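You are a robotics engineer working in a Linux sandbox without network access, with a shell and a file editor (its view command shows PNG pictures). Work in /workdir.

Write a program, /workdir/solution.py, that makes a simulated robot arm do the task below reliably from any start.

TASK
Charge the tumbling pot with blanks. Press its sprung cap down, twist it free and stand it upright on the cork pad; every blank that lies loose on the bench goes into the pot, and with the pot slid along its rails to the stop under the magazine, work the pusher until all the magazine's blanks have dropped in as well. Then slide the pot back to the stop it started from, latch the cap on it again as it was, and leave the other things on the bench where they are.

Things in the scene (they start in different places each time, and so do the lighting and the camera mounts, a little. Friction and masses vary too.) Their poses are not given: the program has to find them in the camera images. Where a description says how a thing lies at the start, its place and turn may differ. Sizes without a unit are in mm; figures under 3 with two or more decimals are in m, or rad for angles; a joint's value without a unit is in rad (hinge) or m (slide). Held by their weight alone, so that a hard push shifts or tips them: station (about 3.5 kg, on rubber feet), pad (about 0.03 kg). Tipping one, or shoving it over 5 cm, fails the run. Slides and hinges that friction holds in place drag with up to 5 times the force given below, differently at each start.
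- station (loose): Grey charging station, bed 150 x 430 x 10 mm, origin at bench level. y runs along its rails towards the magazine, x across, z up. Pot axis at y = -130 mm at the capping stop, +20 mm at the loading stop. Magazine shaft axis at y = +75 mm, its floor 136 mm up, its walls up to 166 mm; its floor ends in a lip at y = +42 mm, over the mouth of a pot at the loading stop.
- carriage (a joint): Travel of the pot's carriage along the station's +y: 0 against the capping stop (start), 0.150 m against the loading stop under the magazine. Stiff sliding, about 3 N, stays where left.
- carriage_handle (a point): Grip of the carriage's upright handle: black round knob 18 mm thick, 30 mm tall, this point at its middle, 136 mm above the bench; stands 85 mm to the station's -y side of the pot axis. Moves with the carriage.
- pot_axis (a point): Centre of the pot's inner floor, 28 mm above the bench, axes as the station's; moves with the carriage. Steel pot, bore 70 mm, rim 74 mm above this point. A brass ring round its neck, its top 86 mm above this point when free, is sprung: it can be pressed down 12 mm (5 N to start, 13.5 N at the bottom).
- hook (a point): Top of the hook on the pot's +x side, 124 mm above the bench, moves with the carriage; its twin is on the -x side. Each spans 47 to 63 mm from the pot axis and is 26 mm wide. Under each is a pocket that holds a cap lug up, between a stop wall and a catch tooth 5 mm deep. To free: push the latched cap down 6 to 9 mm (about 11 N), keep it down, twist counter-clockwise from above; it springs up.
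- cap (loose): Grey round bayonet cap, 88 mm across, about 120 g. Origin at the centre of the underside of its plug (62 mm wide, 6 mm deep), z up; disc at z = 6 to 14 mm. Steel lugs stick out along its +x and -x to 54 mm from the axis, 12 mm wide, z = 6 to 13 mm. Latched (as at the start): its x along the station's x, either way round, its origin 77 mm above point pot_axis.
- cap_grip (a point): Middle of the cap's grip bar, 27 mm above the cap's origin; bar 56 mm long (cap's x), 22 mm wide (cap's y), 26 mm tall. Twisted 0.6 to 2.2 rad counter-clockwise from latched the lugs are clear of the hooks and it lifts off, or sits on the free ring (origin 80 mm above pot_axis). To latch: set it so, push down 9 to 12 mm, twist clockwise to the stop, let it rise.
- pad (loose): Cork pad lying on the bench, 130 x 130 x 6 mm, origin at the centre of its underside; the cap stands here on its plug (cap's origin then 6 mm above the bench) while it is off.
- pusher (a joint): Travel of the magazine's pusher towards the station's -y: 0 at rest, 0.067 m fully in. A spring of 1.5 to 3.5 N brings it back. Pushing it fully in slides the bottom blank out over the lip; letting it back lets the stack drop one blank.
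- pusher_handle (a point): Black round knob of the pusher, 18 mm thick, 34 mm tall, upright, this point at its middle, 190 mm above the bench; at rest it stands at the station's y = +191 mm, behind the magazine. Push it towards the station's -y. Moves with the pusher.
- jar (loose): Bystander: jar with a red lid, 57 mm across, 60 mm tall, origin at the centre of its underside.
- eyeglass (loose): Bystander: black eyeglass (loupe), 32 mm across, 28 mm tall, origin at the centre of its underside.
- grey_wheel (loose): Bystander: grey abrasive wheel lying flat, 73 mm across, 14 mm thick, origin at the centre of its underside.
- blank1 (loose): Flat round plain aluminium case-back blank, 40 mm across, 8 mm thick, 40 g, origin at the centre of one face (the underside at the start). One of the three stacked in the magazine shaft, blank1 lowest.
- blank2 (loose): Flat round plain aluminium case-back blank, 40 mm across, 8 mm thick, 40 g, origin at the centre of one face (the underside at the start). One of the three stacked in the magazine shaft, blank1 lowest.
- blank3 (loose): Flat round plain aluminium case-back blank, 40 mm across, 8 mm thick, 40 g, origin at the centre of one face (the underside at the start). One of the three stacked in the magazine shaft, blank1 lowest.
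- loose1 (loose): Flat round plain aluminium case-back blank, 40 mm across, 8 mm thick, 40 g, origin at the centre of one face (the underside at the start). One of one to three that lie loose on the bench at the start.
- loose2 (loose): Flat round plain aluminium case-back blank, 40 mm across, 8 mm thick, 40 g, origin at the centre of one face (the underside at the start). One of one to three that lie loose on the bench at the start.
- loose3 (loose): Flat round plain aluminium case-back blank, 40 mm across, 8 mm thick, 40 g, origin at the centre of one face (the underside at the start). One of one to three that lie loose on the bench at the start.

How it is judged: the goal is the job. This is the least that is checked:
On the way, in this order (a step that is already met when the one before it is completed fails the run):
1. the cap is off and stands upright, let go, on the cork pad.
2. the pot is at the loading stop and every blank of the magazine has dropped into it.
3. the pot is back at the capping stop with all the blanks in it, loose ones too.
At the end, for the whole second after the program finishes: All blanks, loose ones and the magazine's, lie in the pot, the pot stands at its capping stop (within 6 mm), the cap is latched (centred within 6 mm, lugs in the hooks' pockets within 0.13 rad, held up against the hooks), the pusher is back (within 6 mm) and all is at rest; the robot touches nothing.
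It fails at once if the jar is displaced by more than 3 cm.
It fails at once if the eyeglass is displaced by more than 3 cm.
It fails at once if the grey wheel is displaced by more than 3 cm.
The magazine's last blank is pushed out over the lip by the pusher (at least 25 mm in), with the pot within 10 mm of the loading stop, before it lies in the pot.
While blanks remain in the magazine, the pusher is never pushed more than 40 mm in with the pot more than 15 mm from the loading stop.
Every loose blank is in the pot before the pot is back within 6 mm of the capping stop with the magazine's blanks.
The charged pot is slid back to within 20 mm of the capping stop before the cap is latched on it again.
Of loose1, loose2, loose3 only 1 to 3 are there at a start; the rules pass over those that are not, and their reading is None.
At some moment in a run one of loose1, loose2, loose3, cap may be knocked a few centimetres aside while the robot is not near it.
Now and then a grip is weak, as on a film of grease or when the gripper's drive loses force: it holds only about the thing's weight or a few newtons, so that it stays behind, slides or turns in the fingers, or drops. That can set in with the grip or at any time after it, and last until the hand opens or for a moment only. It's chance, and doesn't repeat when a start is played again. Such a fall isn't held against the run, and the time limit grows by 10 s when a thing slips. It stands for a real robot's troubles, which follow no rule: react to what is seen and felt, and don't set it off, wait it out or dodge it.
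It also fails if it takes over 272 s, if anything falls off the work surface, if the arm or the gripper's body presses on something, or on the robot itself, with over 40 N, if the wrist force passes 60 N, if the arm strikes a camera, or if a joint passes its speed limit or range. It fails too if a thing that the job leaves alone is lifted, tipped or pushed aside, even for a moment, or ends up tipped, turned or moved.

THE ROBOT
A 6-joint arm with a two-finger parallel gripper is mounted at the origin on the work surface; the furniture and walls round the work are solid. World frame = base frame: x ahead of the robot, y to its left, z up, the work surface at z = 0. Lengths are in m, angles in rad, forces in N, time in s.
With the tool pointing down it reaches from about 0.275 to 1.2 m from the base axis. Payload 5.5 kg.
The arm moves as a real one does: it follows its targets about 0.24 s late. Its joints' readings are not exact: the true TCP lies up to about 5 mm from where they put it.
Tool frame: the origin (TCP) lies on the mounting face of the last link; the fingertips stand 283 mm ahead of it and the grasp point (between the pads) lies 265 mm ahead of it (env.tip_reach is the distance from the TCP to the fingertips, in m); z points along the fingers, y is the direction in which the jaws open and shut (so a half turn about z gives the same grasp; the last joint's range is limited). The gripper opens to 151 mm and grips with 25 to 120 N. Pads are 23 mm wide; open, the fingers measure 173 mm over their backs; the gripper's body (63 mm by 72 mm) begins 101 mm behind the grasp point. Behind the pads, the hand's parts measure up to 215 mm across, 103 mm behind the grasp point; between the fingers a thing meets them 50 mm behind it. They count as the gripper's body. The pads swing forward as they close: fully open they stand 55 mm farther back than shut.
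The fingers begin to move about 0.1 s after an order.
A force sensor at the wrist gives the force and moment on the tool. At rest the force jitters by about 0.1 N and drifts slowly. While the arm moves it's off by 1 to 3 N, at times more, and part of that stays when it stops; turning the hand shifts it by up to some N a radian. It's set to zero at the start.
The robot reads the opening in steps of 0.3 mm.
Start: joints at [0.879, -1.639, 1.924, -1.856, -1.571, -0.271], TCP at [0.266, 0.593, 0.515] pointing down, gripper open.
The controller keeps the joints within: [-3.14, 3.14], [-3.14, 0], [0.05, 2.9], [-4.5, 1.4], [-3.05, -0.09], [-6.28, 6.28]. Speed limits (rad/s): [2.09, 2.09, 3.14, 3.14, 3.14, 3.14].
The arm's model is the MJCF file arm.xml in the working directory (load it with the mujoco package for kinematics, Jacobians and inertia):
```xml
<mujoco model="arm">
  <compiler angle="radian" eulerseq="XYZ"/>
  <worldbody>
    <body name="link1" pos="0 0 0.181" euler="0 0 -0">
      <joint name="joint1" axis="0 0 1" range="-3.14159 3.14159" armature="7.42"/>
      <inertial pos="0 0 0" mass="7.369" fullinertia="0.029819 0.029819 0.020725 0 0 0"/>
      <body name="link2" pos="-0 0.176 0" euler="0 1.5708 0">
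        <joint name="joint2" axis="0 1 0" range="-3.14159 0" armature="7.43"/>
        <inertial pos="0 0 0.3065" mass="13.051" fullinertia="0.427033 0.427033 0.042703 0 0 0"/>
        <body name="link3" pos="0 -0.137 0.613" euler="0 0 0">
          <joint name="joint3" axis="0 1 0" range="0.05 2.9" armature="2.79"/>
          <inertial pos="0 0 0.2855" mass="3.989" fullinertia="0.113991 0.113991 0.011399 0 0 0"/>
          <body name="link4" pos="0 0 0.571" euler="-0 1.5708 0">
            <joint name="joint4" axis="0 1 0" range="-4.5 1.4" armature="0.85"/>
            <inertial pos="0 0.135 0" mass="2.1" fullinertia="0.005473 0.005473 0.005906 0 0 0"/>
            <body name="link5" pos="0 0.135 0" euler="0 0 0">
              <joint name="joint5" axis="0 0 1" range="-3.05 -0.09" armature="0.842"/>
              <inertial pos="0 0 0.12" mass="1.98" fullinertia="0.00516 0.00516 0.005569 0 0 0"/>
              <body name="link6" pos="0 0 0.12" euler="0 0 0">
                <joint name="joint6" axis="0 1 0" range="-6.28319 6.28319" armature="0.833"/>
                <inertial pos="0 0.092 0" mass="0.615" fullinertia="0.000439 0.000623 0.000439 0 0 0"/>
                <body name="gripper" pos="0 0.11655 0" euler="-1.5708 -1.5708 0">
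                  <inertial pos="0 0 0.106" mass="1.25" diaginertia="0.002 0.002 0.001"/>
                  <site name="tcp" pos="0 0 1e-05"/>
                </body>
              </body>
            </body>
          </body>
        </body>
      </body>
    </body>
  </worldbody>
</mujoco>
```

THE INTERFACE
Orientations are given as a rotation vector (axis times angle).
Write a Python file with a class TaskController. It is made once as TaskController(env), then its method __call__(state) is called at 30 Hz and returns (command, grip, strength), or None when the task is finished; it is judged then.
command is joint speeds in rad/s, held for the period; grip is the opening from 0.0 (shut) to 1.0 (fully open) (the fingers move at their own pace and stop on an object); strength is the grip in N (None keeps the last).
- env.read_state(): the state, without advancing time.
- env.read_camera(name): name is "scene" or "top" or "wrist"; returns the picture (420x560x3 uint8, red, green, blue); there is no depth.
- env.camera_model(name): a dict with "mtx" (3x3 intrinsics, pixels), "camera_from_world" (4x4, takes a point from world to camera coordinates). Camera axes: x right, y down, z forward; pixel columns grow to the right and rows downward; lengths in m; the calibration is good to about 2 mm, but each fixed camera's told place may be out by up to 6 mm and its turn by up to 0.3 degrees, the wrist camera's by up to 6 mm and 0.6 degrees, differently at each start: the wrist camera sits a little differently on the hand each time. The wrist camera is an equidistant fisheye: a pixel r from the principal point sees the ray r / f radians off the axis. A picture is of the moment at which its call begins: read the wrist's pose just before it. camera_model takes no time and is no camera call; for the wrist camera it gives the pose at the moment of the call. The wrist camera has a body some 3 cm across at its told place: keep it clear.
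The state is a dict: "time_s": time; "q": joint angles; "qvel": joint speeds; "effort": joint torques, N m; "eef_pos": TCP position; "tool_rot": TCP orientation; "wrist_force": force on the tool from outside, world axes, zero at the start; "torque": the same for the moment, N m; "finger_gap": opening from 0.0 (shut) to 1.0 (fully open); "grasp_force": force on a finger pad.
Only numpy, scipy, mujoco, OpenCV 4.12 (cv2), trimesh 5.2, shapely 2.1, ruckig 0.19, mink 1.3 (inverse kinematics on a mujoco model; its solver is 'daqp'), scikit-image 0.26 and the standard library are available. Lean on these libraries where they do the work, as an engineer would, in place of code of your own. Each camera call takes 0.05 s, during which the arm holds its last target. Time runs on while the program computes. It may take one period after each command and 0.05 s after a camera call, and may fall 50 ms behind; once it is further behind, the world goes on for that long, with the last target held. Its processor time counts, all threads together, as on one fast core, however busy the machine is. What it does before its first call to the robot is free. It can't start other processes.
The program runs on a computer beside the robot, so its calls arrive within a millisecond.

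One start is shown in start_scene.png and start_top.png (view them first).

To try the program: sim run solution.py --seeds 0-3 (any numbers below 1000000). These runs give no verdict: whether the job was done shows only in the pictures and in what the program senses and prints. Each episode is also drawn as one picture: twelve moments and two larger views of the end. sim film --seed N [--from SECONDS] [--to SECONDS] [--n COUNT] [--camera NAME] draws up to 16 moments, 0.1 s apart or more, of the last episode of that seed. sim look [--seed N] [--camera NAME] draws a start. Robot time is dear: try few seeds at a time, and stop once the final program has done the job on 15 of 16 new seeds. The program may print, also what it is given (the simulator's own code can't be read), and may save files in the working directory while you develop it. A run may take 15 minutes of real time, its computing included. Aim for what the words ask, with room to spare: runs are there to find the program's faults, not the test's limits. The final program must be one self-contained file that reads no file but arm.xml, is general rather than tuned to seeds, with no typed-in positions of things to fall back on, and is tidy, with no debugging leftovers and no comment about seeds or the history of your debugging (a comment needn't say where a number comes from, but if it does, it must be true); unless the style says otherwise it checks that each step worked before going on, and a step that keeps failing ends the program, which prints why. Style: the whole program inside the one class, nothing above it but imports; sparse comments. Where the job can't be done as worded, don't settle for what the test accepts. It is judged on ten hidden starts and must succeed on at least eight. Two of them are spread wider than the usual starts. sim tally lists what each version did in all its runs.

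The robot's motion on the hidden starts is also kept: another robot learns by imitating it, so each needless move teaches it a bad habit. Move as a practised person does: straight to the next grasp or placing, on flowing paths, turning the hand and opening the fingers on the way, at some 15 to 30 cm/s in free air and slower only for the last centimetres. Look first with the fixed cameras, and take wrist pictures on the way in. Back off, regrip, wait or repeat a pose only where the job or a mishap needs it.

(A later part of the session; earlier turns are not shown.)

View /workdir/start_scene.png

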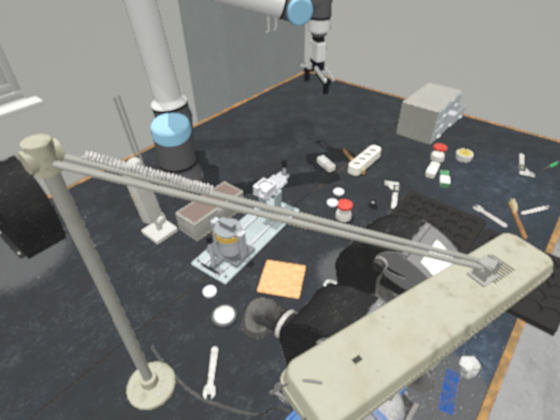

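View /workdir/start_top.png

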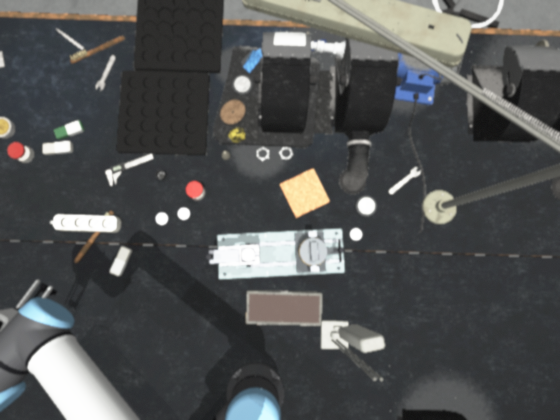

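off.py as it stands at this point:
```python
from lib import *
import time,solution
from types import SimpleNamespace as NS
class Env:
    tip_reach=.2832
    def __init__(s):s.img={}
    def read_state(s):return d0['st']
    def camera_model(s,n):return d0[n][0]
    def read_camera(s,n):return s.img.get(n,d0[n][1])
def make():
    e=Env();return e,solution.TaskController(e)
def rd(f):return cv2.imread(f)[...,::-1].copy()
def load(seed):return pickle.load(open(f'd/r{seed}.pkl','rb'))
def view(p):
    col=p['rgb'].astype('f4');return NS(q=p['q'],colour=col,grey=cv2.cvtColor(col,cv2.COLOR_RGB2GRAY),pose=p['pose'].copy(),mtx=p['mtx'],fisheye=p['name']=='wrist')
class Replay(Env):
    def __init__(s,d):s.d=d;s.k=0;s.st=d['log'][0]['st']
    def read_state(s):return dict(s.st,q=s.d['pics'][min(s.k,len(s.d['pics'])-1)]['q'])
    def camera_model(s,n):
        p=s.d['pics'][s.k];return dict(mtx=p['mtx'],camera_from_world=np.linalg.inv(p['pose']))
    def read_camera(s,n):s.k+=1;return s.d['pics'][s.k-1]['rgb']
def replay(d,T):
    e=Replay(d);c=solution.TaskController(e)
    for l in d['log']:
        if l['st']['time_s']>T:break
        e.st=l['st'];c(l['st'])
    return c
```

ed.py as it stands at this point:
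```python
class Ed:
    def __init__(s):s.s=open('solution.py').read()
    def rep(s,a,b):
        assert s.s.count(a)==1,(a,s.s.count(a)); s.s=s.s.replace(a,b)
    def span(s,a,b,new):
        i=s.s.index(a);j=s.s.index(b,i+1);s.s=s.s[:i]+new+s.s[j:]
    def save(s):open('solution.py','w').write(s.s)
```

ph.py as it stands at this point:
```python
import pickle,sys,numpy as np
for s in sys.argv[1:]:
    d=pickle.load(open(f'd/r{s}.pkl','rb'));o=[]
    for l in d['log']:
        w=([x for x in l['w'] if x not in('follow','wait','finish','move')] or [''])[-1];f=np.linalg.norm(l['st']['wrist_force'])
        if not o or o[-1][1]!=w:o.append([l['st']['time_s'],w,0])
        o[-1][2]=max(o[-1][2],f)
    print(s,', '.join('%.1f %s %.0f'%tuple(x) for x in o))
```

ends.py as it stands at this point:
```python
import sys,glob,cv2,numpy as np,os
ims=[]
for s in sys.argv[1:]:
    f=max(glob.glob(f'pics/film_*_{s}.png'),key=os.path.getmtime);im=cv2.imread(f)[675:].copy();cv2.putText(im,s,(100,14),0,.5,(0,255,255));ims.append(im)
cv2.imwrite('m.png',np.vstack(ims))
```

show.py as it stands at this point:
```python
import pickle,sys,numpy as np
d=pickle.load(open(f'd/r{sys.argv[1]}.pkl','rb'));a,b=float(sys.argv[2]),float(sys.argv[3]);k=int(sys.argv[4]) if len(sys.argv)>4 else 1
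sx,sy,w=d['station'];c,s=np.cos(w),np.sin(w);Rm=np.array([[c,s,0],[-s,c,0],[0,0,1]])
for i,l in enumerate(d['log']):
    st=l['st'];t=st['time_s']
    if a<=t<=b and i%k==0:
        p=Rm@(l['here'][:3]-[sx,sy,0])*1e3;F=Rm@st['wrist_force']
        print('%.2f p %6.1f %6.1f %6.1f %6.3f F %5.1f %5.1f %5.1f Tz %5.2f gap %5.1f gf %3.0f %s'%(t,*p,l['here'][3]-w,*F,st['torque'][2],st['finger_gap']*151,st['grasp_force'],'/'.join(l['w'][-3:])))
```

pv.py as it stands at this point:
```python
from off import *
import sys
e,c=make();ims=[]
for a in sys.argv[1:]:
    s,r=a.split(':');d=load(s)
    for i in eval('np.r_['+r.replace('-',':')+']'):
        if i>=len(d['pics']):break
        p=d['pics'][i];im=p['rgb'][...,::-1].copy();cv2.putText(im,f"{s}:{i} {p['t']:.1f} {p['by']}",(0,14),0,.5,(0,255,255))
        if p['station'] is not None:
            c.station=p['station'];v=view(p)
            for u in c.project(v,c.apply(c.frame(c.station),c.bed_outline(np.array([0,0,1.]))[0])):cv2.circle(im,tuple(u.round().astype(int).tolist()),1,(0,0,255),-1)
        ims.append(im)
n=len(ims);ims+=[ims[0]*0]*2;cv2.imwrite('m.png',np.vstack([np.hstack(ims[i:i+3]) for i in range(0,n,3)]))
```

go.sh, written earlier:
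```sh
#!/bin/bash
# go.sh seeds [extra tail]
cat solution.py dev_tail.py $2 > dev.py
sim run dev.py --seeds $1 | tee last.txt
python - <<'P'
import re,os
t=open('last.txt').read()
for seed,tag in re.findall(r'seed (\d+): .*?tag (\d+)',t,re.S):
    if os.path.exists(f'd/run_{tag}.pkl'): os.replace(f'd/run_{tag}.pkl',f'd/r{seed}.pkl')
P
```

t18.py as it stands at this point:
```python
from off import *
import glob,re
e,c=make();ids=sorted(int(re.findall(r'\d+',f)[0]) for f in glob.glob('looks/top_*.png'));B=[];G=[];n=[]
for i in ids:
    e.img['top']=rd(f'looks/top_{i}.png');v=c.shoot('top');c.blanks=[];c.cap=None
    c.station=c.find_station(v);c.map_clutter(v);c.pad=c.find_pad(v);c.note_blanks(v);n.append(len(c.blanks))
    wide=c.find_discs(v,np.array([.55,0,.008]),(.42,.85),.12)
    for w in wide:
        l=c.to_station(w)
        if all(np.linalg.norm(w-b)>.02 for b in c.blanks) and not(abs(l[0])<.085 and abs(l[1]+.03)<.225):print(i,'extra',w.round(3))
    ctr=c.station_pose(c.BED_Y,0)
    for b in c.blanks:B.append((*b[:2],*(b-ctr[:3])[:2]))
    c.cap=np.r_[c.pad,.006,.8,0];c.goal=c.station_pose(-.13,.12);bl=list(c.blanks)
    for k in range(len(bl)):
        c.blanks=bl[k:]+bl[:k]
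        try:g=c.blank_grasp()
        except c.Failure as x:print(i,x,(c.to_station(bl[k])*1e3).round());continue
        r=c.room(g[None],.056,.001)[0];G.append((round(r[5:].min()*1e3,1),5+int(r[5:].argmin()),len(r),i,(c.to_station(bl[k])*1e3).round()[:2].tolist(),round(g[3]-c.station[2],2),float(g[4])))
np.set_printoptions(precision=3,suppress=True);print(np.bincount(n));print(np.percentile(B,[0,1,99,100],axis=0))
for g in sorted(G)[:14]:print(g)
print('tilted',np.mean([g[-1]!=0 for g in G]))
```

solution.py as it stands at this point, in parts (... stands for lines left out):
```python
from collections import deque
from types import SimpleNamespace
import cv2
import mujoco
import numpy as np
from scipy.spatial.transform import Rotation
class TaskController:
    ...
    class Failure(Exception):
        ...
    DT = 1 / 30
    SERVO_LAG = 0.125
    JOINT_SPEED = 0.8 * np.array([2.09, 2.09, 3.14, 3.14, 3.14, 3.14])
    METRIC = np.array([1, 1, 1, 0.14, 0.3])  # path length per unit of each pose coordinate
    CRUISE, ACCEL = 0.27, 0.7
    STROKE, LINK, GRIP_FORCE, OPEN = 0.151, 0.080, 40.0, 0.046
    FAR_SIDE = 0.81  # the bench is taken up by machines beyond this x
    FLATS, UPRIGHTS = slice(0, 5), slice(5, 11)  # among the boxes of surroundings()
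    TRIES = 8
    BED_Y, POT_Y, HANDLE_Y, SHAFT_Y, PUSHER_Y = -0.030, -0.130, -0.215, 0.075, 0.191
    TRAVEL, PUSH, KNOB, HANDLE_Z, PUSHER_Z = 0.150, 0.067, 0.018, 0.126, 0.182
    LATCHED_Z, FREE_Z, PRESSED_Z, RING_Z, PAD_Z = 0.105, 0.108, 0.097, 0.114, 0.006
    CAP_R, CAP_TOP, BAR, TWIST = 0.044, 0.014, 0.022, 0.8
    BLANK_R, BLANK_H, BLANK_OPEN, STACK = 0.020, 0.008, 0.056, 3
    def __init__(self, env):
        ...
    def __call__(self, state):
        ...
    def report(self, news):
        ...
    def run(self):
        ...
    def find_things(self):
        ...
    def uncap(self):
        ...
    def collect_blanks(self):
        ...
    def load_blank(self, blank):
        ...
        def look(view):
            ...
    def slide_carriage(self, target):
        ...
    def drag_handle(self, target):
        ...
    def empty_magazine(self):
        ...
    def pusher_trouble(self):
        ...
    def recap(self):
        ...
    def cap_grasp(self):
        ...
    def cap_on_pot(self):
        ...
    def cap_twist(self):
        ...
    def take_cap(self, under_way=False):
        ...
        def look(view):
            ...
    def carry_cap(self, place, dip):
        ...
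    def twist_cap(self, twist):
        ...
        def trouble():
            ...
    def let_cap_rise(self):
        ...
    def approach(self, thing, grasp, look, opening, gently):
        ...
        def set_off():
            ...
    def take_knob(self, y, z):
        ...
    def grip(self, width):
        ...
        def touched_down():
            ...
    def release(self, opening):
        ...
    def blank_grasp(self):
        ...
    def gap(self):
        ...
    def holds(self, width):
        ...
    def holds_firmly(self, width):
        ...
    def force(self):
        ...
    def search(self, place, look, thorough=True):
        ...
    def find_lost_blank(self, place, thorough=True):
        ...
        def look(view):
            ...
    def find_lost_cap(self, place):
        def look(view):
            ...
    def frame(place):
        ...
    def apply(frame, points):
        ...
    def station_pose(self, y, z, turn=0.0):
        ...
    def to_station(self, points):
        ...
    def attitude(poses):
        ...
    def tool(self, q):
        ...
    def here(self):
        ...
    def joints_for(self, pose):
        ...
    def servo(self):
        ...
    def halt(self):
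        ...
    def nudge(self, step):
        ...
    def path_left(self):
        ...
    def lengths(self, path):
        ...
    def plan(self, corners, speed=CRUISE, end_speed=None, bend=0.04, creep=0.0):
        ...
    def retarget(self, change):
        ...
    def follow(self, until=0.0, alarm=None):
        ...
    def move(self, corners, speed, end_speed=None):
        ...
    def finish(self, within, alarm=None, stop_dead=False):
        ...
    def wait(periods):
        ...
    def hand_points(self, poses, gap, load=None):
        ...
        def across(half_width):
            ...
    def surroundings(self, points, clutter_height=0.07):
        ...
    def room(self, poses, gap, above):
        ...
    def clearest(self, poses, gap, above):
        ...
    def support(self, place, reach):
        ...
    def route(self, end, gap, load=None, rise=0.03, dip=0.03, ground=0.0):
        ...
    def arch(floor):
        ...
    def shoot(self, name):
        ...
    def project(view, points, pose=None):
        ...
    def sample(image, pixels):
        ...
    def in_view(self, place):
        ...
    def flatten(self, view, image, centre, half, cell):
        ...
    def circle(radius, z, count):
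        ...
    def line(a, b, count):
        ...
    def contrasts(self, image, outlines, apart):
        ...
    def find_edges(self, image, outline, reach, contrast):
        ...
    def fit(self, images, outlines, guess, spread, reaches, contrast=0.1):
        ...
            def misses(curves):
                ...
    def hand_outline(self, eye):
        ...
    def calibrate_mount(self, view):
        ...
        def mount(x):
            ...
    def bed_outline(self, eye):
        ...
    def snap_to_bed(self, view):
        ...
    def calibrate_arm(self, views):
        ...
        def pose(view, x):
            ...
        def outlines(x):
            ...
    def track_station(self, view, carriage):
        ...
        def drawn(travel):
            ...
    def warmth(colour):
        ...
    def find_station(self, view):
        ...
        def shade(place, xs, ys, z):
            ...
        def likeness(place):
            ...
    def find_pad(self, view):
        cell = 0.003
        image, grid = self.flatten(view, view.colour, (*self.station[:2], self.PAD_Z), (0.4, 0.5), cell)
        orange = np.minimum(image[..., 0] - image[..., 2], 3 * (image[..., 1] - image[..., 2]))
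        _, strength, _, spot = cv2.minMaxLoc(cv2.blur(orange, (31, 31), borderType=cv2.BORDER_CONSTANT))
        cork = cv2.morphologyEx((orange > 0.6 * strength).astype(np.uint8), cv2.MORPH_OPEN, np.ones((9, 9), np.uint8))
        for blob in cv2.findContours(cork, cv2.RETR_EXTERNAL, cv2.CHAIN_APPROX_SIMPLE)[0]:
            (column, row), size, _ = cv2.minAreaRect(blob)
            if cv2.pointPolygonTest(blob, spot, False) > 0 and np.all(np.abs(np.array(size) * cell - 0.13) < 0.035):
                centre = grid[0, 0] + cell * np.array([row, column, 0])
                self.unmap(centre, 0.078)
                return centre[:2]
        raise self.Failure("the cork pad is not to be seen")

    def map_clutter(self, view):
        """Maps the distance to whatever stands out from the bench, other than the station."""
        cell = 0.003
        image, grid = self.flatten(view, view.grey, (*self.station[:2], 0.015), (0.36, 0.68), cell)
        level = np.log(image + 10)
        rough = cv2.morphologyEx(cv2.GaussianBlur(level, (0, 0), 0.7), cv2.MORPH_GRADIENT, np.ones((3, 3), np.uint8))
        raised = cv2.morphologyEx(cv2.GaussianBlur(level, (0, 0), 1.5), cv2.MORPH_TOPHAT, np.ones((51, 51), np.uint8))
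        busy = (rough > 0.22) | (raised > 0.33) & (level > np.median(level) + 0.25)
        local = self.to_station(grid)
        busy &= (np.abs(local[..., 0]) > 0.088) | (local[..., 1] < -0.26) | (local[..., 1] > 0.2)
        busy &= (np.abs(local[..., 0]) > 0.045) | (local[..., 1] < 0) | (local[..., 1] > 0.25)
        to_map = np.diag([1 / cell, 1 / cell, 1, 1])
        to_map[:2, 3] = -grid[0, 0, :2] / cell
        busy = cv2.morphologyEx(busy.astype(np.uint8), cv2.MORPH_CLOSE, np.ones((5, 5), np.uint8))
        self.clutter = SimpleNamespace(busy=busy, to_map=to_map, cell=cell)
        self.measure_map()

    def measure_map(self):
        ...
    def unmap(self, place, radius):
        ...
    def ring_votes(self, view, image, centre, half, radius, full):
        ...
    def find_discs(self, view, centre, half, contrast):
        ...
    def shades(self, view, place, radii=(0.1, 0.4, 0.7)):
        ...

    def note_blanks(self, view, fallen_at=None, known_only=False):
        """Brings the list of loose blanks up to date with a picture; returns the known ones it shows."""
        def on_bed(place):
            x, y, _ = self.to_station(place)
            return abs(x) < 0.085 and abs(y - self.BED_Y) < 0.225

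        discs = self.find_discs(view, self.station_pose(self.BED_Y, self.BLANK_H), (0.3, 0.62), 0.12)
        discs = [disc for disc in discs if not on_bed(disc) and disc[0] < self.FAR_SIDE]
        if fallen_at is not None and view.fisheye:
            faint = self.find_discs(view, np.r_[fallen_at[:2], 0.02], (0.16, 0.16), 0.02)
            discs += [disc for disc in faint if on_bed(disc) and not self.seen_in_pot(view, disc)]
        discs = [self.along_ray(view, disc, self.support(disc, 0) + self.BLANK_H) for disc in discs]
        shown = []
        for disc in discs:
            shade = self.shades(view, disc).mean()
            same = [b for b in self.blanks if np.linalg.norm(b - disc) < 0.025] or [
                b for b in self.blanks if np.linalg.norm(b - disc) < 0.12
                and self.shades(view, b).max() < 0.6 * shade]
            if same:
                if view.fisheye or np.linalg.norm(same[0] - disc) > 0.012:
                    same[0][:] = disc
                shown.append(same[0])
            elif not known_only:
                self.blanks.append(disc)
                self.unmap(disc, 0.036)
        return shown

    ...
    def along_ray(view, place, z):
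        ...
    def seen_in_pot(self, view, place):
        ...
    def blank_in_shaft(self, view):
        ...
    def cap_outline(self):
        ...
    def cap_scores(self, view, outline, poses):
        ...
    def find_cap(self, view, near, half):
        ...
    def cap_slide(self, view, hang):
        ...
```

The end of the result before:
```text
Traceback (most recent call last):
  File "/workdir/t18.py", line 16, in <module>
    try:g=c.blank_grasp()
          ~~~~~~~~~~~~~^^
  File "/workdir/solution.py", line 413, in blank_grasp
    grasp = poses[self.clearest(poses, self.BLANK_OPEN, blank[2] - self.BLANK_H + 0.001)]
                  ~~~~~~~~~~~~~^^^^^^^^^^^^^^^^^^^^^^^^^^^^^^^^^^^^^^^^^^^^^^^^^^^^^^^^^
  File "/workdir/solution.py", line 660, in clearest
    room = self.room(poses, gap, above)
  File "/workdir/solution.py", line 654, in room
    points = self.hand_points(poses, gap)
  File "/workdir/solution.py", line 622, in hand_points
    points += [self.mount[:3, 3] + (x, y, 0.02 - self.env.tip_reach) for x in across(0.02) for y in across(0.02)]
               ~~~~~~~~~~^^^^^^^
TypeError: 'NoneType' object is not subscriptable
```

```bash
cd /workdir && sed -i 's/;B=\[\];G=\[\];n=\[\]/;B=[];G=[];n=[];c.mount=load(3)["mount"]/' t18.py && python t18.py
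```

```text
105 extra [ 0.8  -0.52  0.01]
3093 extra [0.83 0.15 0.01]
3181 extra [0.8  0.15 0.01]
[  0 119 104 106]
[[ 0.358 -0.483 -0.201 -0.557]
 [ 0.374 -0.472 -0.141 -0.515]
 [ 0.68   0.446  0.2    0.523]
 [ 0.699  0.466  0.229  0.559]]
(np.float64(0.0), 13, 15, 101, [-23.0, 232.0], np.float64(1.7), 0.2)
(np.float64(0.0), 13, 15, 3118, [42.0, 238.0], np.float64(0.76), 0.2)
(np.float64(0.0), 13, 15, 3119, [-29.0, 236.0], np.float64(1.51), 0.2)
(np.float64(0.0), 13, 15, 3120, [6.0, 246.0], np.float64(1.13), 0.2)
(np.float64(0.0), 13, 15, 3191, [-38.0, 238.0], np.float64(-0.38), -0.2)
(np.float64(0.0), 14, 16, 33, [38.0, 235.0], np.float64(0.94), 0.2)
(np.float64(0.0), 14, 16, 3009, [-29.0, 247.0], np.float64(1.32), 0.2)
(np.float64(0.0), 15, 17, 92, [38.0, 229.0], np.float64(1.13), 0.2)
(np.float64(0.0), 15, 17, 3053, [14.0, 388.0], np.float64(0.0), 0.0)
(np.float64(0.0), 15, 17, 3057, [44.0, 235.0], np.float64(0.94), 0.2)
(np.float64(0.0), 15, 17, 3101, [43.0, 243.0], np.float64(0.38), 0.2)
(np.float64(0.0), 15, 17, 3112, [8.0, 513.0], np.float64(0.0), 0.0)
(np.float64(0.0), 15, 17, 3138, [-15.0, 250.0], np.float64(1.13), 0.2)
(np.float64(0.0), 15, 17, 3190, [22.0, 476.0], np.float64(0.0), 0.0)
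tilted 0.046511627906976744
```

```bash
cd /workdir && cat > t19.py <<'P'
from off import *
e,c=make();c.mount=load(3)['mount'];ims=[]
for i in (105,3093,3181):
    e.img['top']=rd(f'looks/top_{i}.png');v=c.shoot('top')
    for w in c.find_discs(v,np.array([.55,0,.008]),(.42,.85),.12):
        if w[0]>.78:
            print(i,w,c.shades(v,w,(.1,.4,.7,.85,1.35)).mean(1).round());u=c.project(v,w).astype(int);ims.append(cv2.resize(e.img['top'][u[1]-30:u[1]+30,u[0]-30:u[0]+30,::-1],None,fx=6,fy=6))
cv2.imwrite('m.png',np.hstack(ims))
for i in (101,3118,3119,3120,3191,33,3009,92,3057,3101,3138,3187):
    e.img['top']=rd(f'looks/top_{i}.png');v=c.shoot('top');c.blanks=[];c.cap=None
    c.station=c.find_station(v);c.map_clutter(v);c.pad=c.find_pad(v);c.note_blanks(v);c.goal=c.station_pose(-.13,.12)
    c.blanks.sort(key=lambda b:np.linalg.norm(c.to_station(b)[:2]-[0,.2]));g=c.blank_grasp();r=c.room(g[None],.056,.001)[0]
    p=c.route(g,.056,dip=.05,ground=.08);dn=np.linspace(p[-2],p[-1],30)
    print(i,len(c.blanks),(c.to_station(c.blanks[0])*1e3).round(),g[3:].round(2),(r*1e3).round()[[1,8,9,10]],(c.room(dn,.056,.001).min(0)*1e3).round()[[8,9,10]])
P
python t19.py
```

View /workdir/m.png

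```text
105 [ 0.8  -0.52  0.01] [222. 215. 188. 152.  78.]
3093 [0.83 0.15 0.01] [121. 124. 103.  82.  54.]
3181 [0.8  0.15 0.01] [124. 125. 106.  86.  59.]
101 1 [-23. 232.   8.] [1.71 0.2 ] [29. 45. 15. 21.] [45. 15. 21.]
3118 1 [ 42. 238.   8.] [0.84 0.2 ] [16. 37. 25. 40.] [37. 25. 40.]
3119 1 [-29. 236.   8.] [1.43 0.2 ] [35. 49. 16. 21.] [49. 16. 21.]
3120 1 [  6. 246.   8.] [1.02 0.2 ] [33. 44. 18. 30.] [44. 18. 30.]
3191 1 [-38. 238.   8.] [-0.32 -0.2 ] [13. 16. 14. 18.] [16. 14. 18.]
33 2 [ 38. 235.   8.] [0.88 0.2 ] [17. 40. 21. 36.] [40. 21. 36.]
3009 2 [-29. 247.   8.] [1.18 0.2 ] [39. 50. 18. 24.] [50. 18. 24.]
92 3 [ 38. 229.   8.] [1.12 0.2 ] [16. 40. 16. 28.] [40. 16. 28.]
3057 3 [ 44. 235.   8.] [1.1 0.2] [17. 44. 26. 39.] [44. 26. 39.]
3101 3 [ 43. 243.   8.] [0.23 0.2 ] [18. 22. 21. 36.] [22. 21. 36.]
3138 3 [-15. 250.   8.] [1.12 0.2 ] [37. 43. 17. 25.] [43. 17. 25.]
3187 2 [ 46. 250.   8.] [1.16 0.  ] [35. 33. 11. 22.] [33. 11. 22.]
```

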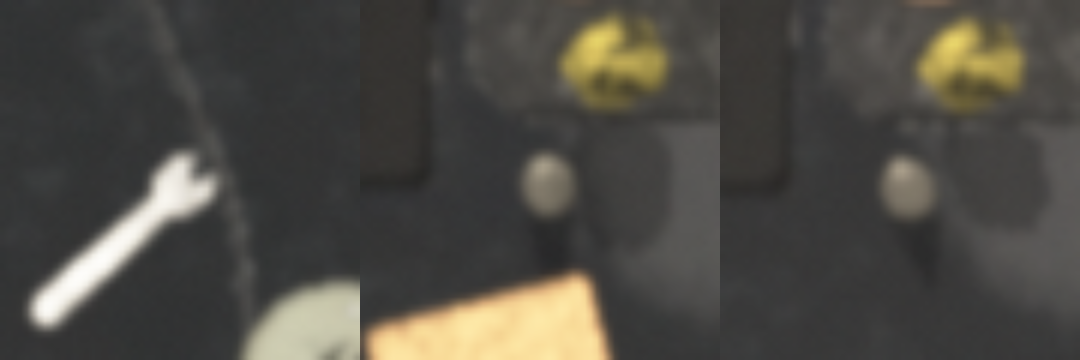

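```bash
cd /workdir && cat > e8.py <<'P'
from ed import Ed
e=Ed()
e.rep("disc[0] < self.FAR_SIDE]","disc[0] < self.FAR_SIDE - 0.04]")
e.rep("(0.3, 0.62), 0.12)","(0.3, 0.68), 0.12)")
e.rep("(0.36, 0.68), cell)","(0.36, 0.76), cell)")
e.rep("(0.4, 0.5), cell)","(0.4, 0.6), cell)")
e.save()
P
python e8.py; awk 'length>120' solution.py; python t17.py | tail -7; ./go.sh 2006,3119,3192; python ph.py 3119 3192; python ends.py 2006 3119 3192
```

View /workdir/m.png

```text
mount 120 [(np.float64(0.88), 3019), (np.float64(0.91), 26), (np.float64(0.92), 21), (np.float64(0.92), 3018), (np.float64(0.92), 3054), (np.float64(0.92), 3066)]
329
[[  0.845   0.695   0.126   0.129  65.645   1.      0.427  -0.149  -0.163   0.573  -0.246]
 [  0.856   0.715   0.129   0.129  74.569   1.      0.446  -0.127  -0.156   0.625  -0.214]
 [  0.957   1.457   0.134   0.134  90.054   2.      0.492   0.02   -0.007   0.685  -0.03 ]
 [  0.983   1.914   0.138   0.138 106.189   3.      0.59    0.176   0.156   0.725   0.175]
 [  0.991   2.013   0.14    0.139 108.199   3.      0.613   0.192   0.163   0.727   0.213]]
seed 2006: ran (47.33 s)
  peaks (forces smoothed over 0.04 s; joint_speed as a share of its limit): {'wrist_N': 28.76, 'joint_speed': 0.34}
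  printed:
    tag 392787
    2.9 blanks [[81.0, 343.0], [207.0, -346.0]] pad [219.  69.]
    22.8 track: moved [0.3 0.5 0.7] carriage 150.8 hand 151.3
    31.2 shaft False
    36.6 track: moved [-0.1 -0.1 -2. ] carriage 0.1 hand -1.0
    46.0 s: the pot is charged and capped
    weak [] late [(14.3, 0.13)]
seed 3119: ran (45.47 s)
  peaks (forces smoothed over 0.04 s; joint_speed as a share of its limit): {'wrist_N': 26.54, 'joint_speed': 0.39}
  printed:
    tag 419951
    2.9 blanks [[-30.0, 245.0]] pad [ 182. -102.]
    10.7 tilted grasp [-30. 247.   8.] 1.32 0.2
    18.8 track: moved [ 0.2  0.6 -0.1] carriage 151.0 hand 151.5
    27.3 shaft False
    32.7 track: moved [-0.2 -0.4 -0.5] carriage 0.2 hand -1.1
    33.6 s: heading for a place 62 mm aside
    34.3 approach: seen True moved [ 21. -57.   0.  40.   0.]
    40.6 s: the cap's lugs are not in the pockets
    40.8 RISE failed
    44.2 s: the pot is charged and capped
    weak [(35.5, 'carry_cap')] late []
seed 3192: ran (50.6 s)
  peaks (forces smoothed over 0.04 s; joint_speed as a share of its limit): {'wrist_N': 26.76, 'joint_speed': 0.34}
  printed:
    tag 402550
    3.7 blanks [[-10.0, -384.0], [-113.0, 499.0]] pad [ 10. 313.]
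    11.7 approach: seen True moved [-2.  5.  0.]
    24.6 track: moved [-1.7  3.5  4.6] carriage 147.6 hand 151.4
    33.1 shaft False
    38.6 track: moved [-0.8 -0.5 -0.8] carriage -1.1 hand -1.5
    49.3 s: the pot is charged and capped
    weak [] late [(16.1, 0.13)]
seed 2006 drawn, picture: /workdir/pics/film_71_2006.png
seed 3119 drawn, picture: /workdir/pics/film_71_3119.png
seed 3192 drawn, picture: /workdir/pics/film_71_3192.png
3 run
3119 0.0 find_things 4, 2.9 grip 5, 4.2 twist_cap 11, 5.9 carry_cap 11, 8.0 release 1, 8.2 approach 3, 10.7 grip 27, 11.8 load_blank 7, 14.6 release 2, 14.8 grip 15, 16.9 drag_handle 23, 18.7 slide_carriage 14, 18.8 grip 14, 21.1 empty_magazine 8, 28.3 release 6, 28.5 grip 19, 30.8 drag_handle 26, 32.5 slide_carriage 21, 32.7 approach 4, 34.3 grip 22, 35.3 carry_cap 4, 37.4 twist_cap 11, 39.7 let_cap_rise 10, 40.6 release 4, 40.8 grip 6, 41.2 twist_cap 29, 42.5 let_cap_rise 11, 43.1 release 14, 43.3  3
3192 0.0 find_things 3, 3.7 grip 8, 5.0 twist_cap 14, 6.7 carry_cap 12, 9.9 release 2, 10.1 approach 4, 11.7 grip 26, 12.7 load_blank 5, 16.0 release 3, 16.1 approach 6, 17.8 grip 26, 18.8 load_blank 5, 20.8 release 3, 20.9 grip 43, 22.6 drag_handle 26, 24.4 slide_carriage 16, 24.6 grip 15, 26.9 empty_magazine 13, 34.1 release 8, 34.3 grip 17, 36.6 drag_handle 29, 38.4 slide_carriage 17, 38.6 approach 4, 41.2 grip 29, 42.2 carry_cap 4, 45.4 twist_cap 12, 47.6 let_cap_rise 11, 48.3 release 10, 48.5  3
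```

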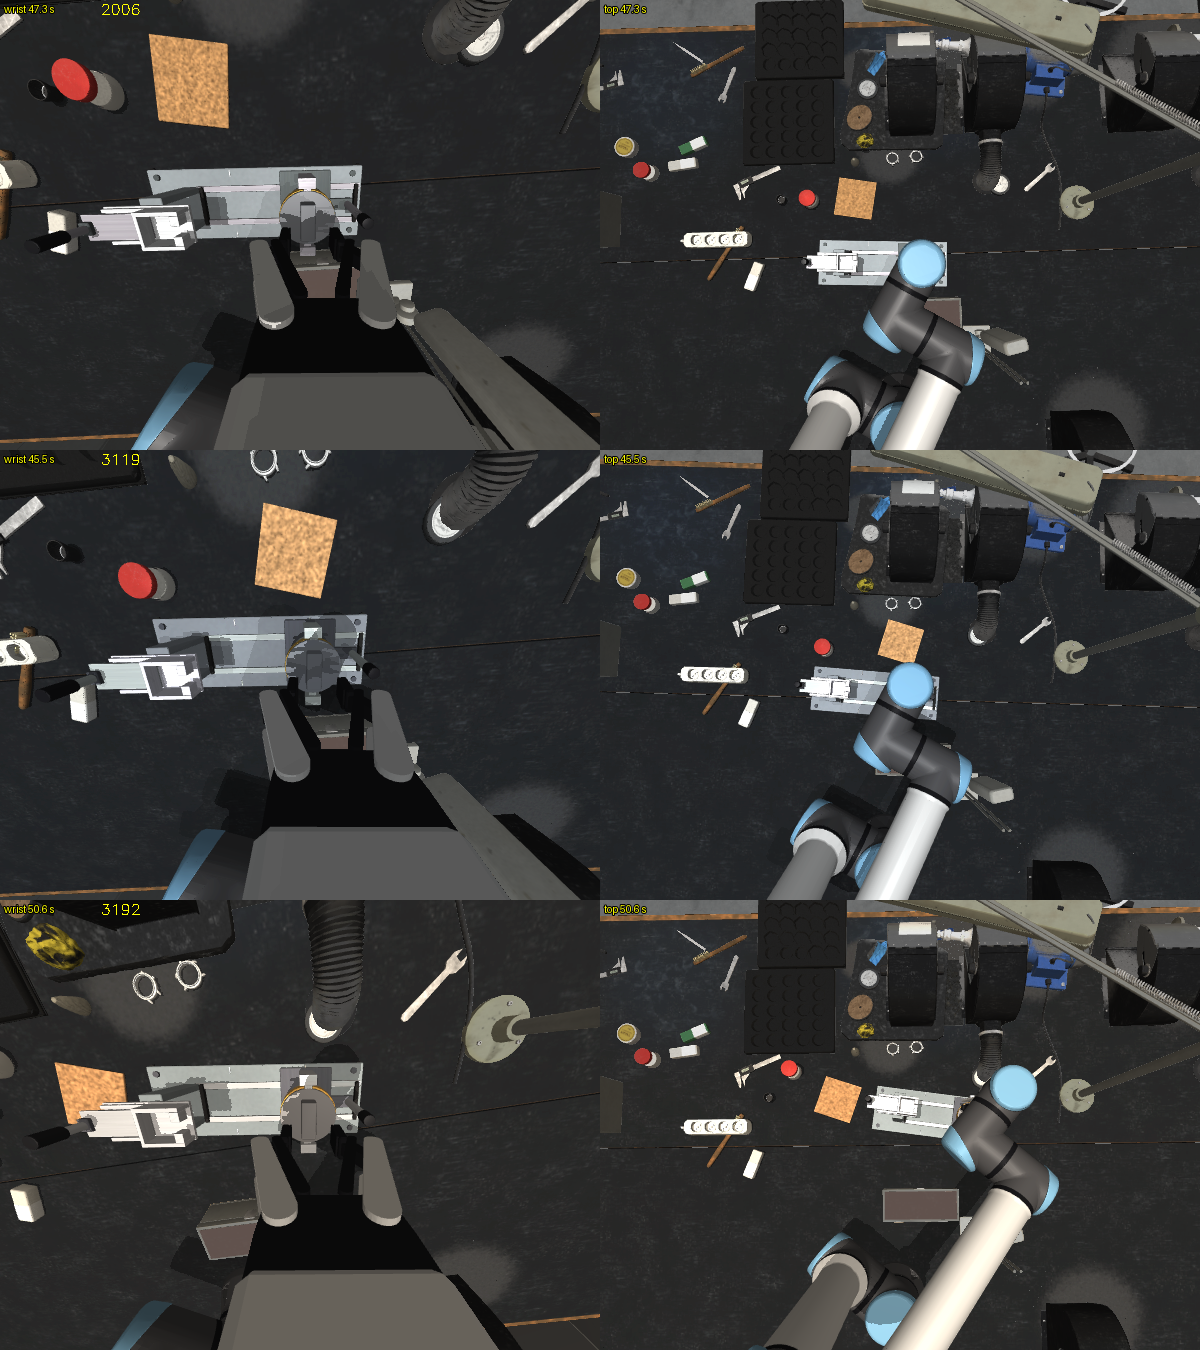

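```bash
cd /workdir && python show.py 3192 21.9 24.7 2; python show.py 3192 3.9 5.3 3; echo; python show.py 3119 35.2 40.9 4; python - <<'P'
import pickle
for s in (3192,3119,2006,1001):
    d=pickle.load(open(f'd/r{s}.pkl','rb'));print(s,(d['bias']*1e3).round(1),[ (p['station']*1e3).round(1).tolist() for p in d['pics'] if p['station'] is not None][2:4],(d['station']*1e3).round(1))
P
python pv.py 3192:2-5,12-15
```

View /workdir/m.png

```text
21.90 p    2.8 -215.3  155.2 -0.004 F  -0.8   1.0  -0.3 Tz  0.03 gap  45.9 gf   0 grip/grip/finish
21.97 p    2.5 -217.6  148.3 -0.004 F  -0.5   1.1  -0.6 Tz  0.03 gap  45.9 gf   0 grip/grip/finish
22.03 p    2.3 -218.1  141.6 -0.004 F  -0.5   1.8  -1.1 Tz  0.03 gap  45.9 gf   0 grip/grip/finish
22.10 p    2.1 -218.1  136.0 -0.004 F   0.1   1.2  -0.9 Tz  0.02 gap  45.9 gf   0 grip/grip/finish
22.17 p    2.0 -218.0  131.8 -0.004 F  -0.7   1.8  -0.9 Tz  0.03 gap  45.9 gf   0 grip/grip/finish
22.23 p    2.0 -217.8  128.7 -0.004 F  -0.8   2.0  -0.2 Tz  0.03 gap  45.9 gf   0 grip/grip/finish
22.30 p    2.0 -217.7  126.8 -0.004 F  -0.8   2.4  -0.0 Tz  0.03 gap  45.9 gf   0 take_knob/grip/grip
22.37 p    2.0 -217.7  126.0 -0.004 F  -0.8   2.2  -0.0 Tz  0.03 gap  45.9 gf   0 take_knob/grip/grip
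22.43 p    2.0 -217.7  125.8 -0.004 F  -0.8   2.2   0.0 Tz  0.03 gap  37.1 gf   0 take_knob/grip/grip
22.50 p    2.0 -217.7  125.8 -0.004 F  -1.0   2.1   0.1 Tz  0.02 gap  26.3 gf   0 take_knob/grip/grip
22.57 p    2.1 -216.6  125.9 -0.004 F  -5.6  28.1  31.4 Tz  0.05 gap  16.1 gf  27 take_knob/grip/grip
22.63 p    2.3 -216.5  126.2 -0.003 F  -4.9  18.6  15.2 Tz  0.06 gap  15.4 gf  39 slide_carriage/drag_handle
22.70 p    2.2 -216.5  126.2 -0.003 F  -4.8  18.1  14.8 Tz  0.06 gap  15.4 gf  39 slide_carriage/drag_handle
22.77 p    2.2 -216.5  126.2 -0.003 F  -5.2  17.7  18.3 Tz  0.06 gap  15.4 gf  40 slide_carriage/drag_handle
22.83 p    2.2 -216.2  126.1 -0.003 F  -4.9  10.0  17.0 Tz  0.08 gap  15.4 gf  40 slide_carriage/drag_handle
22.90 p    2.2 -215.1  126.3 -0.004 F  -4.0  -5.2   9.2 Tz  0.10 gap  15.4 gf  39 slide_carriage/drag_handle
22.97 p    2.3 -210.8  126.3 -0.004 F  -4.5  -4.9  11.9 Tz  0.10 gap  15.4 gf  40 slide_carriage/drag_handle
23.03 p    2.3 -203.9  126.2 -0.004 F  -4.9  -4.5  12.4 Tz  0.10 gap  15.4 gf  40 slide_carriage/drag_handle
23.10 p    2.3 -195.7  126.2 -0.004 F  -4.9  -3.7  13.0 Tz  0.08 gap  15.4 gf  40 slide_carriage/drag_handle
23.17 p    2.4 -187.0  126.2 -0.004 F  -5.0  -2.8  14.4 Tz  0.08 gap  15.4 gf  40 slide_carriage/drag_handle
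23.23 p    2.4 -178.3  126.2 -0.004 F  -5.3  -2.4  16.3 Tz  0.09 gap  15.4 gf  40 slide_carriage/drag_handle
23.30 p    2.5 -169.6  126.2 -0.004 F  -4.8  -3.4  17.1 Tz  0.08 gap  15.4 gf  40 slide_carriage/drag_handle
23.37 p    2.5 -160.8  126.3 -0.004 F  -6.1  -3.5  16.1 Tz  0.08 gap  15.4 gf  40 slide_carriage/drag_handle
23.43 p    2.5 -152.1  126.3 -0.004 F  -5.6  -3.9  17.9 Tz  0.09 gap  15.4 gf  40 slide_carriage/drag_handle
23.50 p    2.6 -143.4  126.3 -0.004 F  -5.1  -3.9  16.3 Tz  0.08 gap  15.4 gf  40 slide_carriage/drag_handle
23.57 p    2.6 -134.7  126.3 -0.004 F  -5.1  -4.3  16.8 Tz  0.09 gap  15.4 gf  40 slide_carriage/drag_handle
23.63 p    2.6 -126.1  126.3 -0.004 F  -4.3  -4.7  16.6 Tz  0.09 gap  15.4 gf  40 slide_carriage/drag_handle
23.70 p    2.7 -117.4  126.3 -0.004 F  -4.8  -4.0  16.6 Tz  0.09 gap  15.4 gf  40 slide_carriage/drag_handle
23.77 p    2.7 -108.7  126.3 -0.004 F  -3.4  -3.8  17.0 Tz  0.09 gap  15.4 gf  40 slide_carriage/drag_handle
23.83 p    2.7 -100.1  126.3 -0.004 F  -3.5  -3.6  16.6 Tz  0.09 gap  15.4 gf  40 slide_carriage/drag_handle
23.90 p    2.7  -91.8  126.3 -0.004 F  -3.0  -3.4  17.3 Tz  0.09 gap  15.4 gf  40 slide_carriage/drag_handle
23.97 p    2.8  -84.4  126.3 -0.004 F  -2.1  -2.6  17.2 Tz  0.09 gap  15.4 gf  40 slide_carriage/drag_handle
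24.03 p    2.8  -78.1  126.3 -0.004 F  -1.2  -1.2  16.1 Tz  0.08 gap  15.4 gf  40 slide_carriage/drag_handle
24.10 p    2.8  -73.5  126.4 -0.004 F  -0.4  -1.6  14.9 Tz  0.08 gap  15.4 gf  40 slide_carriage/drag_handle
24.17 p    2.7  -70.4  126.4 -0.004 F  -0.1  -1.4  15.2 Tz  0.08 gap  15.4 gf  40 slide_carriage/drag_handle
24.23 p    2.7  -68.5  126.4 -0.004 F  -0.1  -1.5  15.1 Tz  0.09 gap  15.4 gf  40 slide_carriage/drag_handle
24.30 p    2.7  -67.5  126.4 -0.004 F   0.2  -2.1  14.9 Tz  0.09 gap  15.4 gf  40 slide_carriage/drag_handle
24.37 p    2.7  -67.0  126.4 -0.004 F   0.7  -2.1  15.1 Tz  0.09 gap  15.4 gf  40 slide_carriage/drag_handle
24.43 p    2.7  -66.8  126.4 -0.004 F   0.5  -2.2  15.0 Tz  0.09 gap  15.4 gf  40 slide_carriage/wait
24.50 p    2.7  -66.8  126.4 -0.004 F   0.3  -2.1  15.4 Tz  0.09 gap  15.4 gf  40 slide_carriage/wait
24.57 p    2.6  -66.7  126.1 -0.004 F  -1.4   3.4   1.0 Tz  0.03 gap  19.3 gf   0 slide_carriage/wait
24.68 p    1.3  -65.9  124.8 -0.004 F  -0.9   2.2   0.2 Tz  0.03 gap  37.5 gf   0 grip/grip/finish
3.95 p   -7.3 -110.5  208.3  0.031 F   0.1   1.7  -0.9 Tz  0.03 gap  45.9 gf   0 grip/grip/finish
4.05 p   -2.4 -121.4  188.2  0.014 F  -0.5   2.4  -1.2 Tz  0.03 gap  45.9 gf   0 grip/grip/finish
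4.15 p    0.9 -128.6  169.7  0.003 F   0.2   1.7  -0.8 Tz  0.02 gap  45.9 gf   0 grip/grip/finish
4.25 p    2.3 -132.0  153.5 -0.003 F  -0.4   0.6  -0.6 Tz  0.03 gap  45.9 gf   0 grip/grip/finish
4.35 p    2.6 -132.9  140.4 -0.004 F  -0.6   0.9  -1.3 Tz  0.02 gap  45.9 gf   0 grip/grip/finish
4.45 p    2.5 -132.9  130.9 -0.004 F   0.0   1.4  -1.4 Tz  0.02 gap  45.9 gf   0 grip/grip/finish
4.55 p    2.4 -132.7  124.9 -0.004 F  -0.4   2.5  -0.7 Tz  0.02 gap  45.9 gf   0 grip/grip/finish
4.65 p    2.3 -132.7  121.5 -0.004 F  -0.9   2.0   0.0 Tz  0.03 gap  45.9 gf   0 take_cap/grip/grip
4.75 p    2.3 -132.6  120.1 -0.004 F  -1.0   2.5  -0.2 Tz  0.02 gap  45.9 gf   0 take_cap/grip/grip
4.85 p    2.3 -132.6  119.8 -0.004 F  -0.6   2.2  -0.1 Tz  0.03 gap  31.5 gf   0 take_cap/grip/grip
4.95 p    2.5 -132.6  120.0 -0.004 F  -2.4   4.9   5.7 Tz  0.17 gap  20.3 gf  41 take_cap/grip/grip
5.05 p    2.5 -132.5  120.2 -0.004 F  -2.2   5.0   5.5 Tz  0.16 gap  20.3 gf  41 twist_cap/twist_cap/finish
5.15 p    2.5 -132.6  120.2 -0.004 F  -2.4   5.1   5.9 Tz  0.16 gap  20.3 gf  41 twist_cap/twist_cap/finish
5.25 p    2.6 -132.6  119.8 -0.004 F  -2.6   5.1   6.6 Tz  0.16 gap  20.3 gf  41 twist_cap/twist_cap/finish

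35.28 p  206.9 -158.2   21.3  0.841 F   1.5  -0.8  -0.6 Tz  0.01 gap  20.3 gf  40 take_cap/grip/grip
35.42 p  206.8 -158.2   21.2  0.841 F   1.2  -0.2   2.2 Tz -0.01 gap  20.3 gf  41 recap/carry_cap/follow
35.55 p  206.2 -158.0   22.5  0.841 F   0.8  -0.3  -2.5 Tz  0.01 gap  21.4 gf  17 recap/carry_cap/follow
35.68 p  205.9 -157.9   35.1  0.841 F   0.4   1.1  -3.5 Tz  0.00 gap  21.4 gf  16 recap/carry_cap/follow
35.82 p  206.6 -158.2   64.2  0.841 F   0.3   0.2  -2.0 Tz  0.00 gap  21.4 gf  16 recap/carry_cap/follow
35.95 p  205.8 -158.3   99.8  0.841 F   2.9  -0.8  -1.2 Tz  0.01 gap  21.4 gf  16 recap/carry_cap/follow
36.08 p  194.2 -156.8  131.0  0.838 F   3.5  -1.4   0.5 Tz  0.01 gap  21.4 gf  16 recap/carry_cap/follow
36.22 p  165.6 -153.0  148.2  0.833 F   1.7  -0.9   0.4 Tz  0.01 gap  21.4 gf  16 recap/carry_cap/follow
36.35 p  130.6 -148.2  156.9  0.826 F   0.5  -1.1  -0.0 Tz  0.00 gap  21.4 gf  16 recap/carry_cap/follow
36.48 p   94.8 -143.4  160.8  0.819 F   2.1   0.7  -0.2 Tz  0.00 gap  21.4 gf  16 recap/carry_cap/follow
36.62 p   59.7 -138.6  162.2  0.812 F  -1.1   1.0  -1.1 Tz  0.00 gap  21.4 gf  16 recap/carry_cap/follow
36.80 p   20.3 -133.1  163.0  0.804 F  -0.2   1.0   0.0 Tz  0.00 gap  21.4 gf  16 recap/carry_cap/follow
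36.93 p    4.0 -130.8  158.4  0.801 F  -1.8   0.0  -0.4 Tz  0.01 gap  21.4 gf  16 recap/carry_cap/finish
37.07 p   -1.0 -130.0  144.7  0.800 F  -0.0   0.1  -1.4 Tz  0.00 gap  21.4 gf  16 recap/carry_cap/finish
37.20 p   -0.9 -129.9  132.4  0.800 F  -0.4  -0.1  -2.2 Tz  0.00 gap  21.4 gf  16 recap/carry_cap/finish
37.33 p   -0.5 -129.9  125.8  0.800 F   0.3  -0.3  -1.6 Tz  0.01 gap  21.4 gf  16 recap/carry_cap/finish
37.47 p   -0.2 -130.0  123.4  0.800 F  -0.4  -0.0   1.4 Tz  0.00 gap  21.4 gf  16 twist_cap/twist_cap/finish
37.60 p   -0.0 -130.0  122.9  0.800 F  -0.4  -0.0   2.0 Tz  0.00 gap  21.4 gf  16 twist_cap/twist_cap/finish
37.73 p    0.2 -130.1  122.3  0.800 F  -0.7  -0.1   3.8 Tz  0.00 gap  21.4 gf  16 twist_cap/twist_cap/finish
37.87 p    0.2 -130.1  120.6  0.800 F  -1.0   0.2   4.5 Tz -0.00 gap  21.4 gf  16 twist_cap/twist_cap/finish
38.00 p    0.3 -130.1  118.7  0.800 F  -1.1   0.5   6.1 Tz  0.00 gap  21.4 gf  16 twist_cap/twist_cap/finish
38.13 p    0.3 -130.1  116.8  0.800 F  -1.6   0.3   7.5 Tz  0.00 gap  21.4 gf  16 twist_cap/twist_cap/finish
38.27 p    0.4 -130.2  114.9  0.800 F  -1.5   0.9   9.3 Tz  0.01 gap  21.7 gf  16 twist_cap/twist_cap/finish
38.40 p    0.4 -130.2  113.2  0.800 F  -1.7   0.6  10.1 Tz  0.01 gap  21.7 gf  16 twist_cap/twist_cap/finish
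38.53 p    0.5 -130.2  112.6  0.799 F  -2.3   0.8  10.2 Tz  0.03 gap  21.7 gf  16 twist_cap/twist_cap/finish
38.67 p    0.7 -130.3  112.7  0.776 F   0.0  -0.2  10.3 Tz  0.12 gap  21.7 gf  16 twist_cap/twist_cap/finish
38.80 p    0.8 -130.4  112.9  0.683 F   0.7   0.3  10.6 Tz  0.12 gap  21.7 gf  16 twist_cap/twist_cap/finish
38.93 p    0.8 -130.4  112.9  0.546 F  -0.3   0.2   9.7 Tz  0.11 gap  21.7 gf  16 twist_cap/twist_cap/finish
39.07 p    0.8 -130.4  112.9  0.403 F   0.3  -0.8   9.8 Tz  0.12 gap  21.7 gf  16 twist_cap/twist_cap/finish
39.20 p    0.9 -130.4  112.9  0.261 F   1.2  -0.5   9.1 Tz  0.11 gap  21.7 gf  16 twist_cap/twist_cap/finish
39.33 p    0.8 -130.4  112.9  0.134 F   1.4  -0.2   9.9 Tz  0.12 gap  21.7 gf  16 twist_cap/twist_cap/finish
39.47 p    0.8 -130.4  112.9  0.045 F   0.1  -0.9  10.1 Tz  0.11 gap  21.7 gf  16 twist_cap/twist_cap/finish
39.60 p    0.8 -130.4  112.9 -0.000 F   0.3  -1.1  10.1 Tz  0.12 gap  21.7 gf  16 twist_cap/twist_cap/finish
39.73 p    0.8 -130.4  112.9 -0.017 F   0.5  -1.2  10.2 Tz  0.12 gap  21.7 gf  16 let_cap_rise/let_cap_rise/finish
39.87 p    0.8 -130.3  113.1 -0.021 F   0.9  -1.3   9.8 Tz  0.12 gap  21.7 gf  16 let_cap_rise/let_cap_rise/finish
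40.00 p    0.8 -130.3  114.9 -0.020 F   1.0  -0.8   8.9 Tz  0.10 gap  21.7 gf  16 let_cap_rise/let_cap_rise/finish
40.13 p    0.7 -130.3  117.8 -0.020 F   1.6  -1.3   6.7 Tz  0.07 gap  21.7 gf  14 let_cap_rise/let_cap_rise/finish
40.27 p    0.4 -130.2  120.1 -0.020 F   1.1  -3.3  -1.1 Tz  0.05 gap  21.7 gf  10 let_cap_rise/let_cap_rise/finish
40.40 p   -0.0 -130.2  121.6 -0.020 F   0.5  -3.7  -1.3 Tz  0.05 gap  21.4 gf  16 let_cap_rise/let_cap_rise/finish
40.53 p   -0.0 -130.2  123.0 -0.020 F   0.7  -3.6  -1.2 Tz  0.05 gap  21.4 gf  16 let_cap_rise/let_cap_rise/finish
40.67 p    0.0 -130.2  123.9 -0.020 F   0.9  -4.0  -1.2 Tz  0.05 gap  21.4 gf  16 let_cap_rise/let_cap_rise/release
40.80 p    0.0 -130.1  124.0 -0.020 F   0.6  -0.8   0.1 Tz  0.02 gap  30.1 gf   0 let_cap_rise/let_cap_rise/release
3192 [0.  1.9 3.  1.  0.2 2.8] [[589.0, -124.6, -143.5], [585.0, -121.5, -139.7]] [ 582.6 -118.5 -135.8]
3119 [ 0.   3.7 -1.   2.2  1.2  9.4] [[503.1, 75.0, -62.4], [503.5, 76.2, -59.1]] [503.6  76.3 -59.7]
2006 [ 0.   4.2 -0.8  1.8 -0.5 10.6] [[462.5, 72.1, -41.4], [456.4, 69.5, -46.0]] [456.5  70.  -47.3]
1001 [ 0.   4.2 -0.2  0.7  1.   9. ] [[474.0, -7.9, 102.4], [477.2, -4.6, 104.5]] [476.8  -3.1 105.7]
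```

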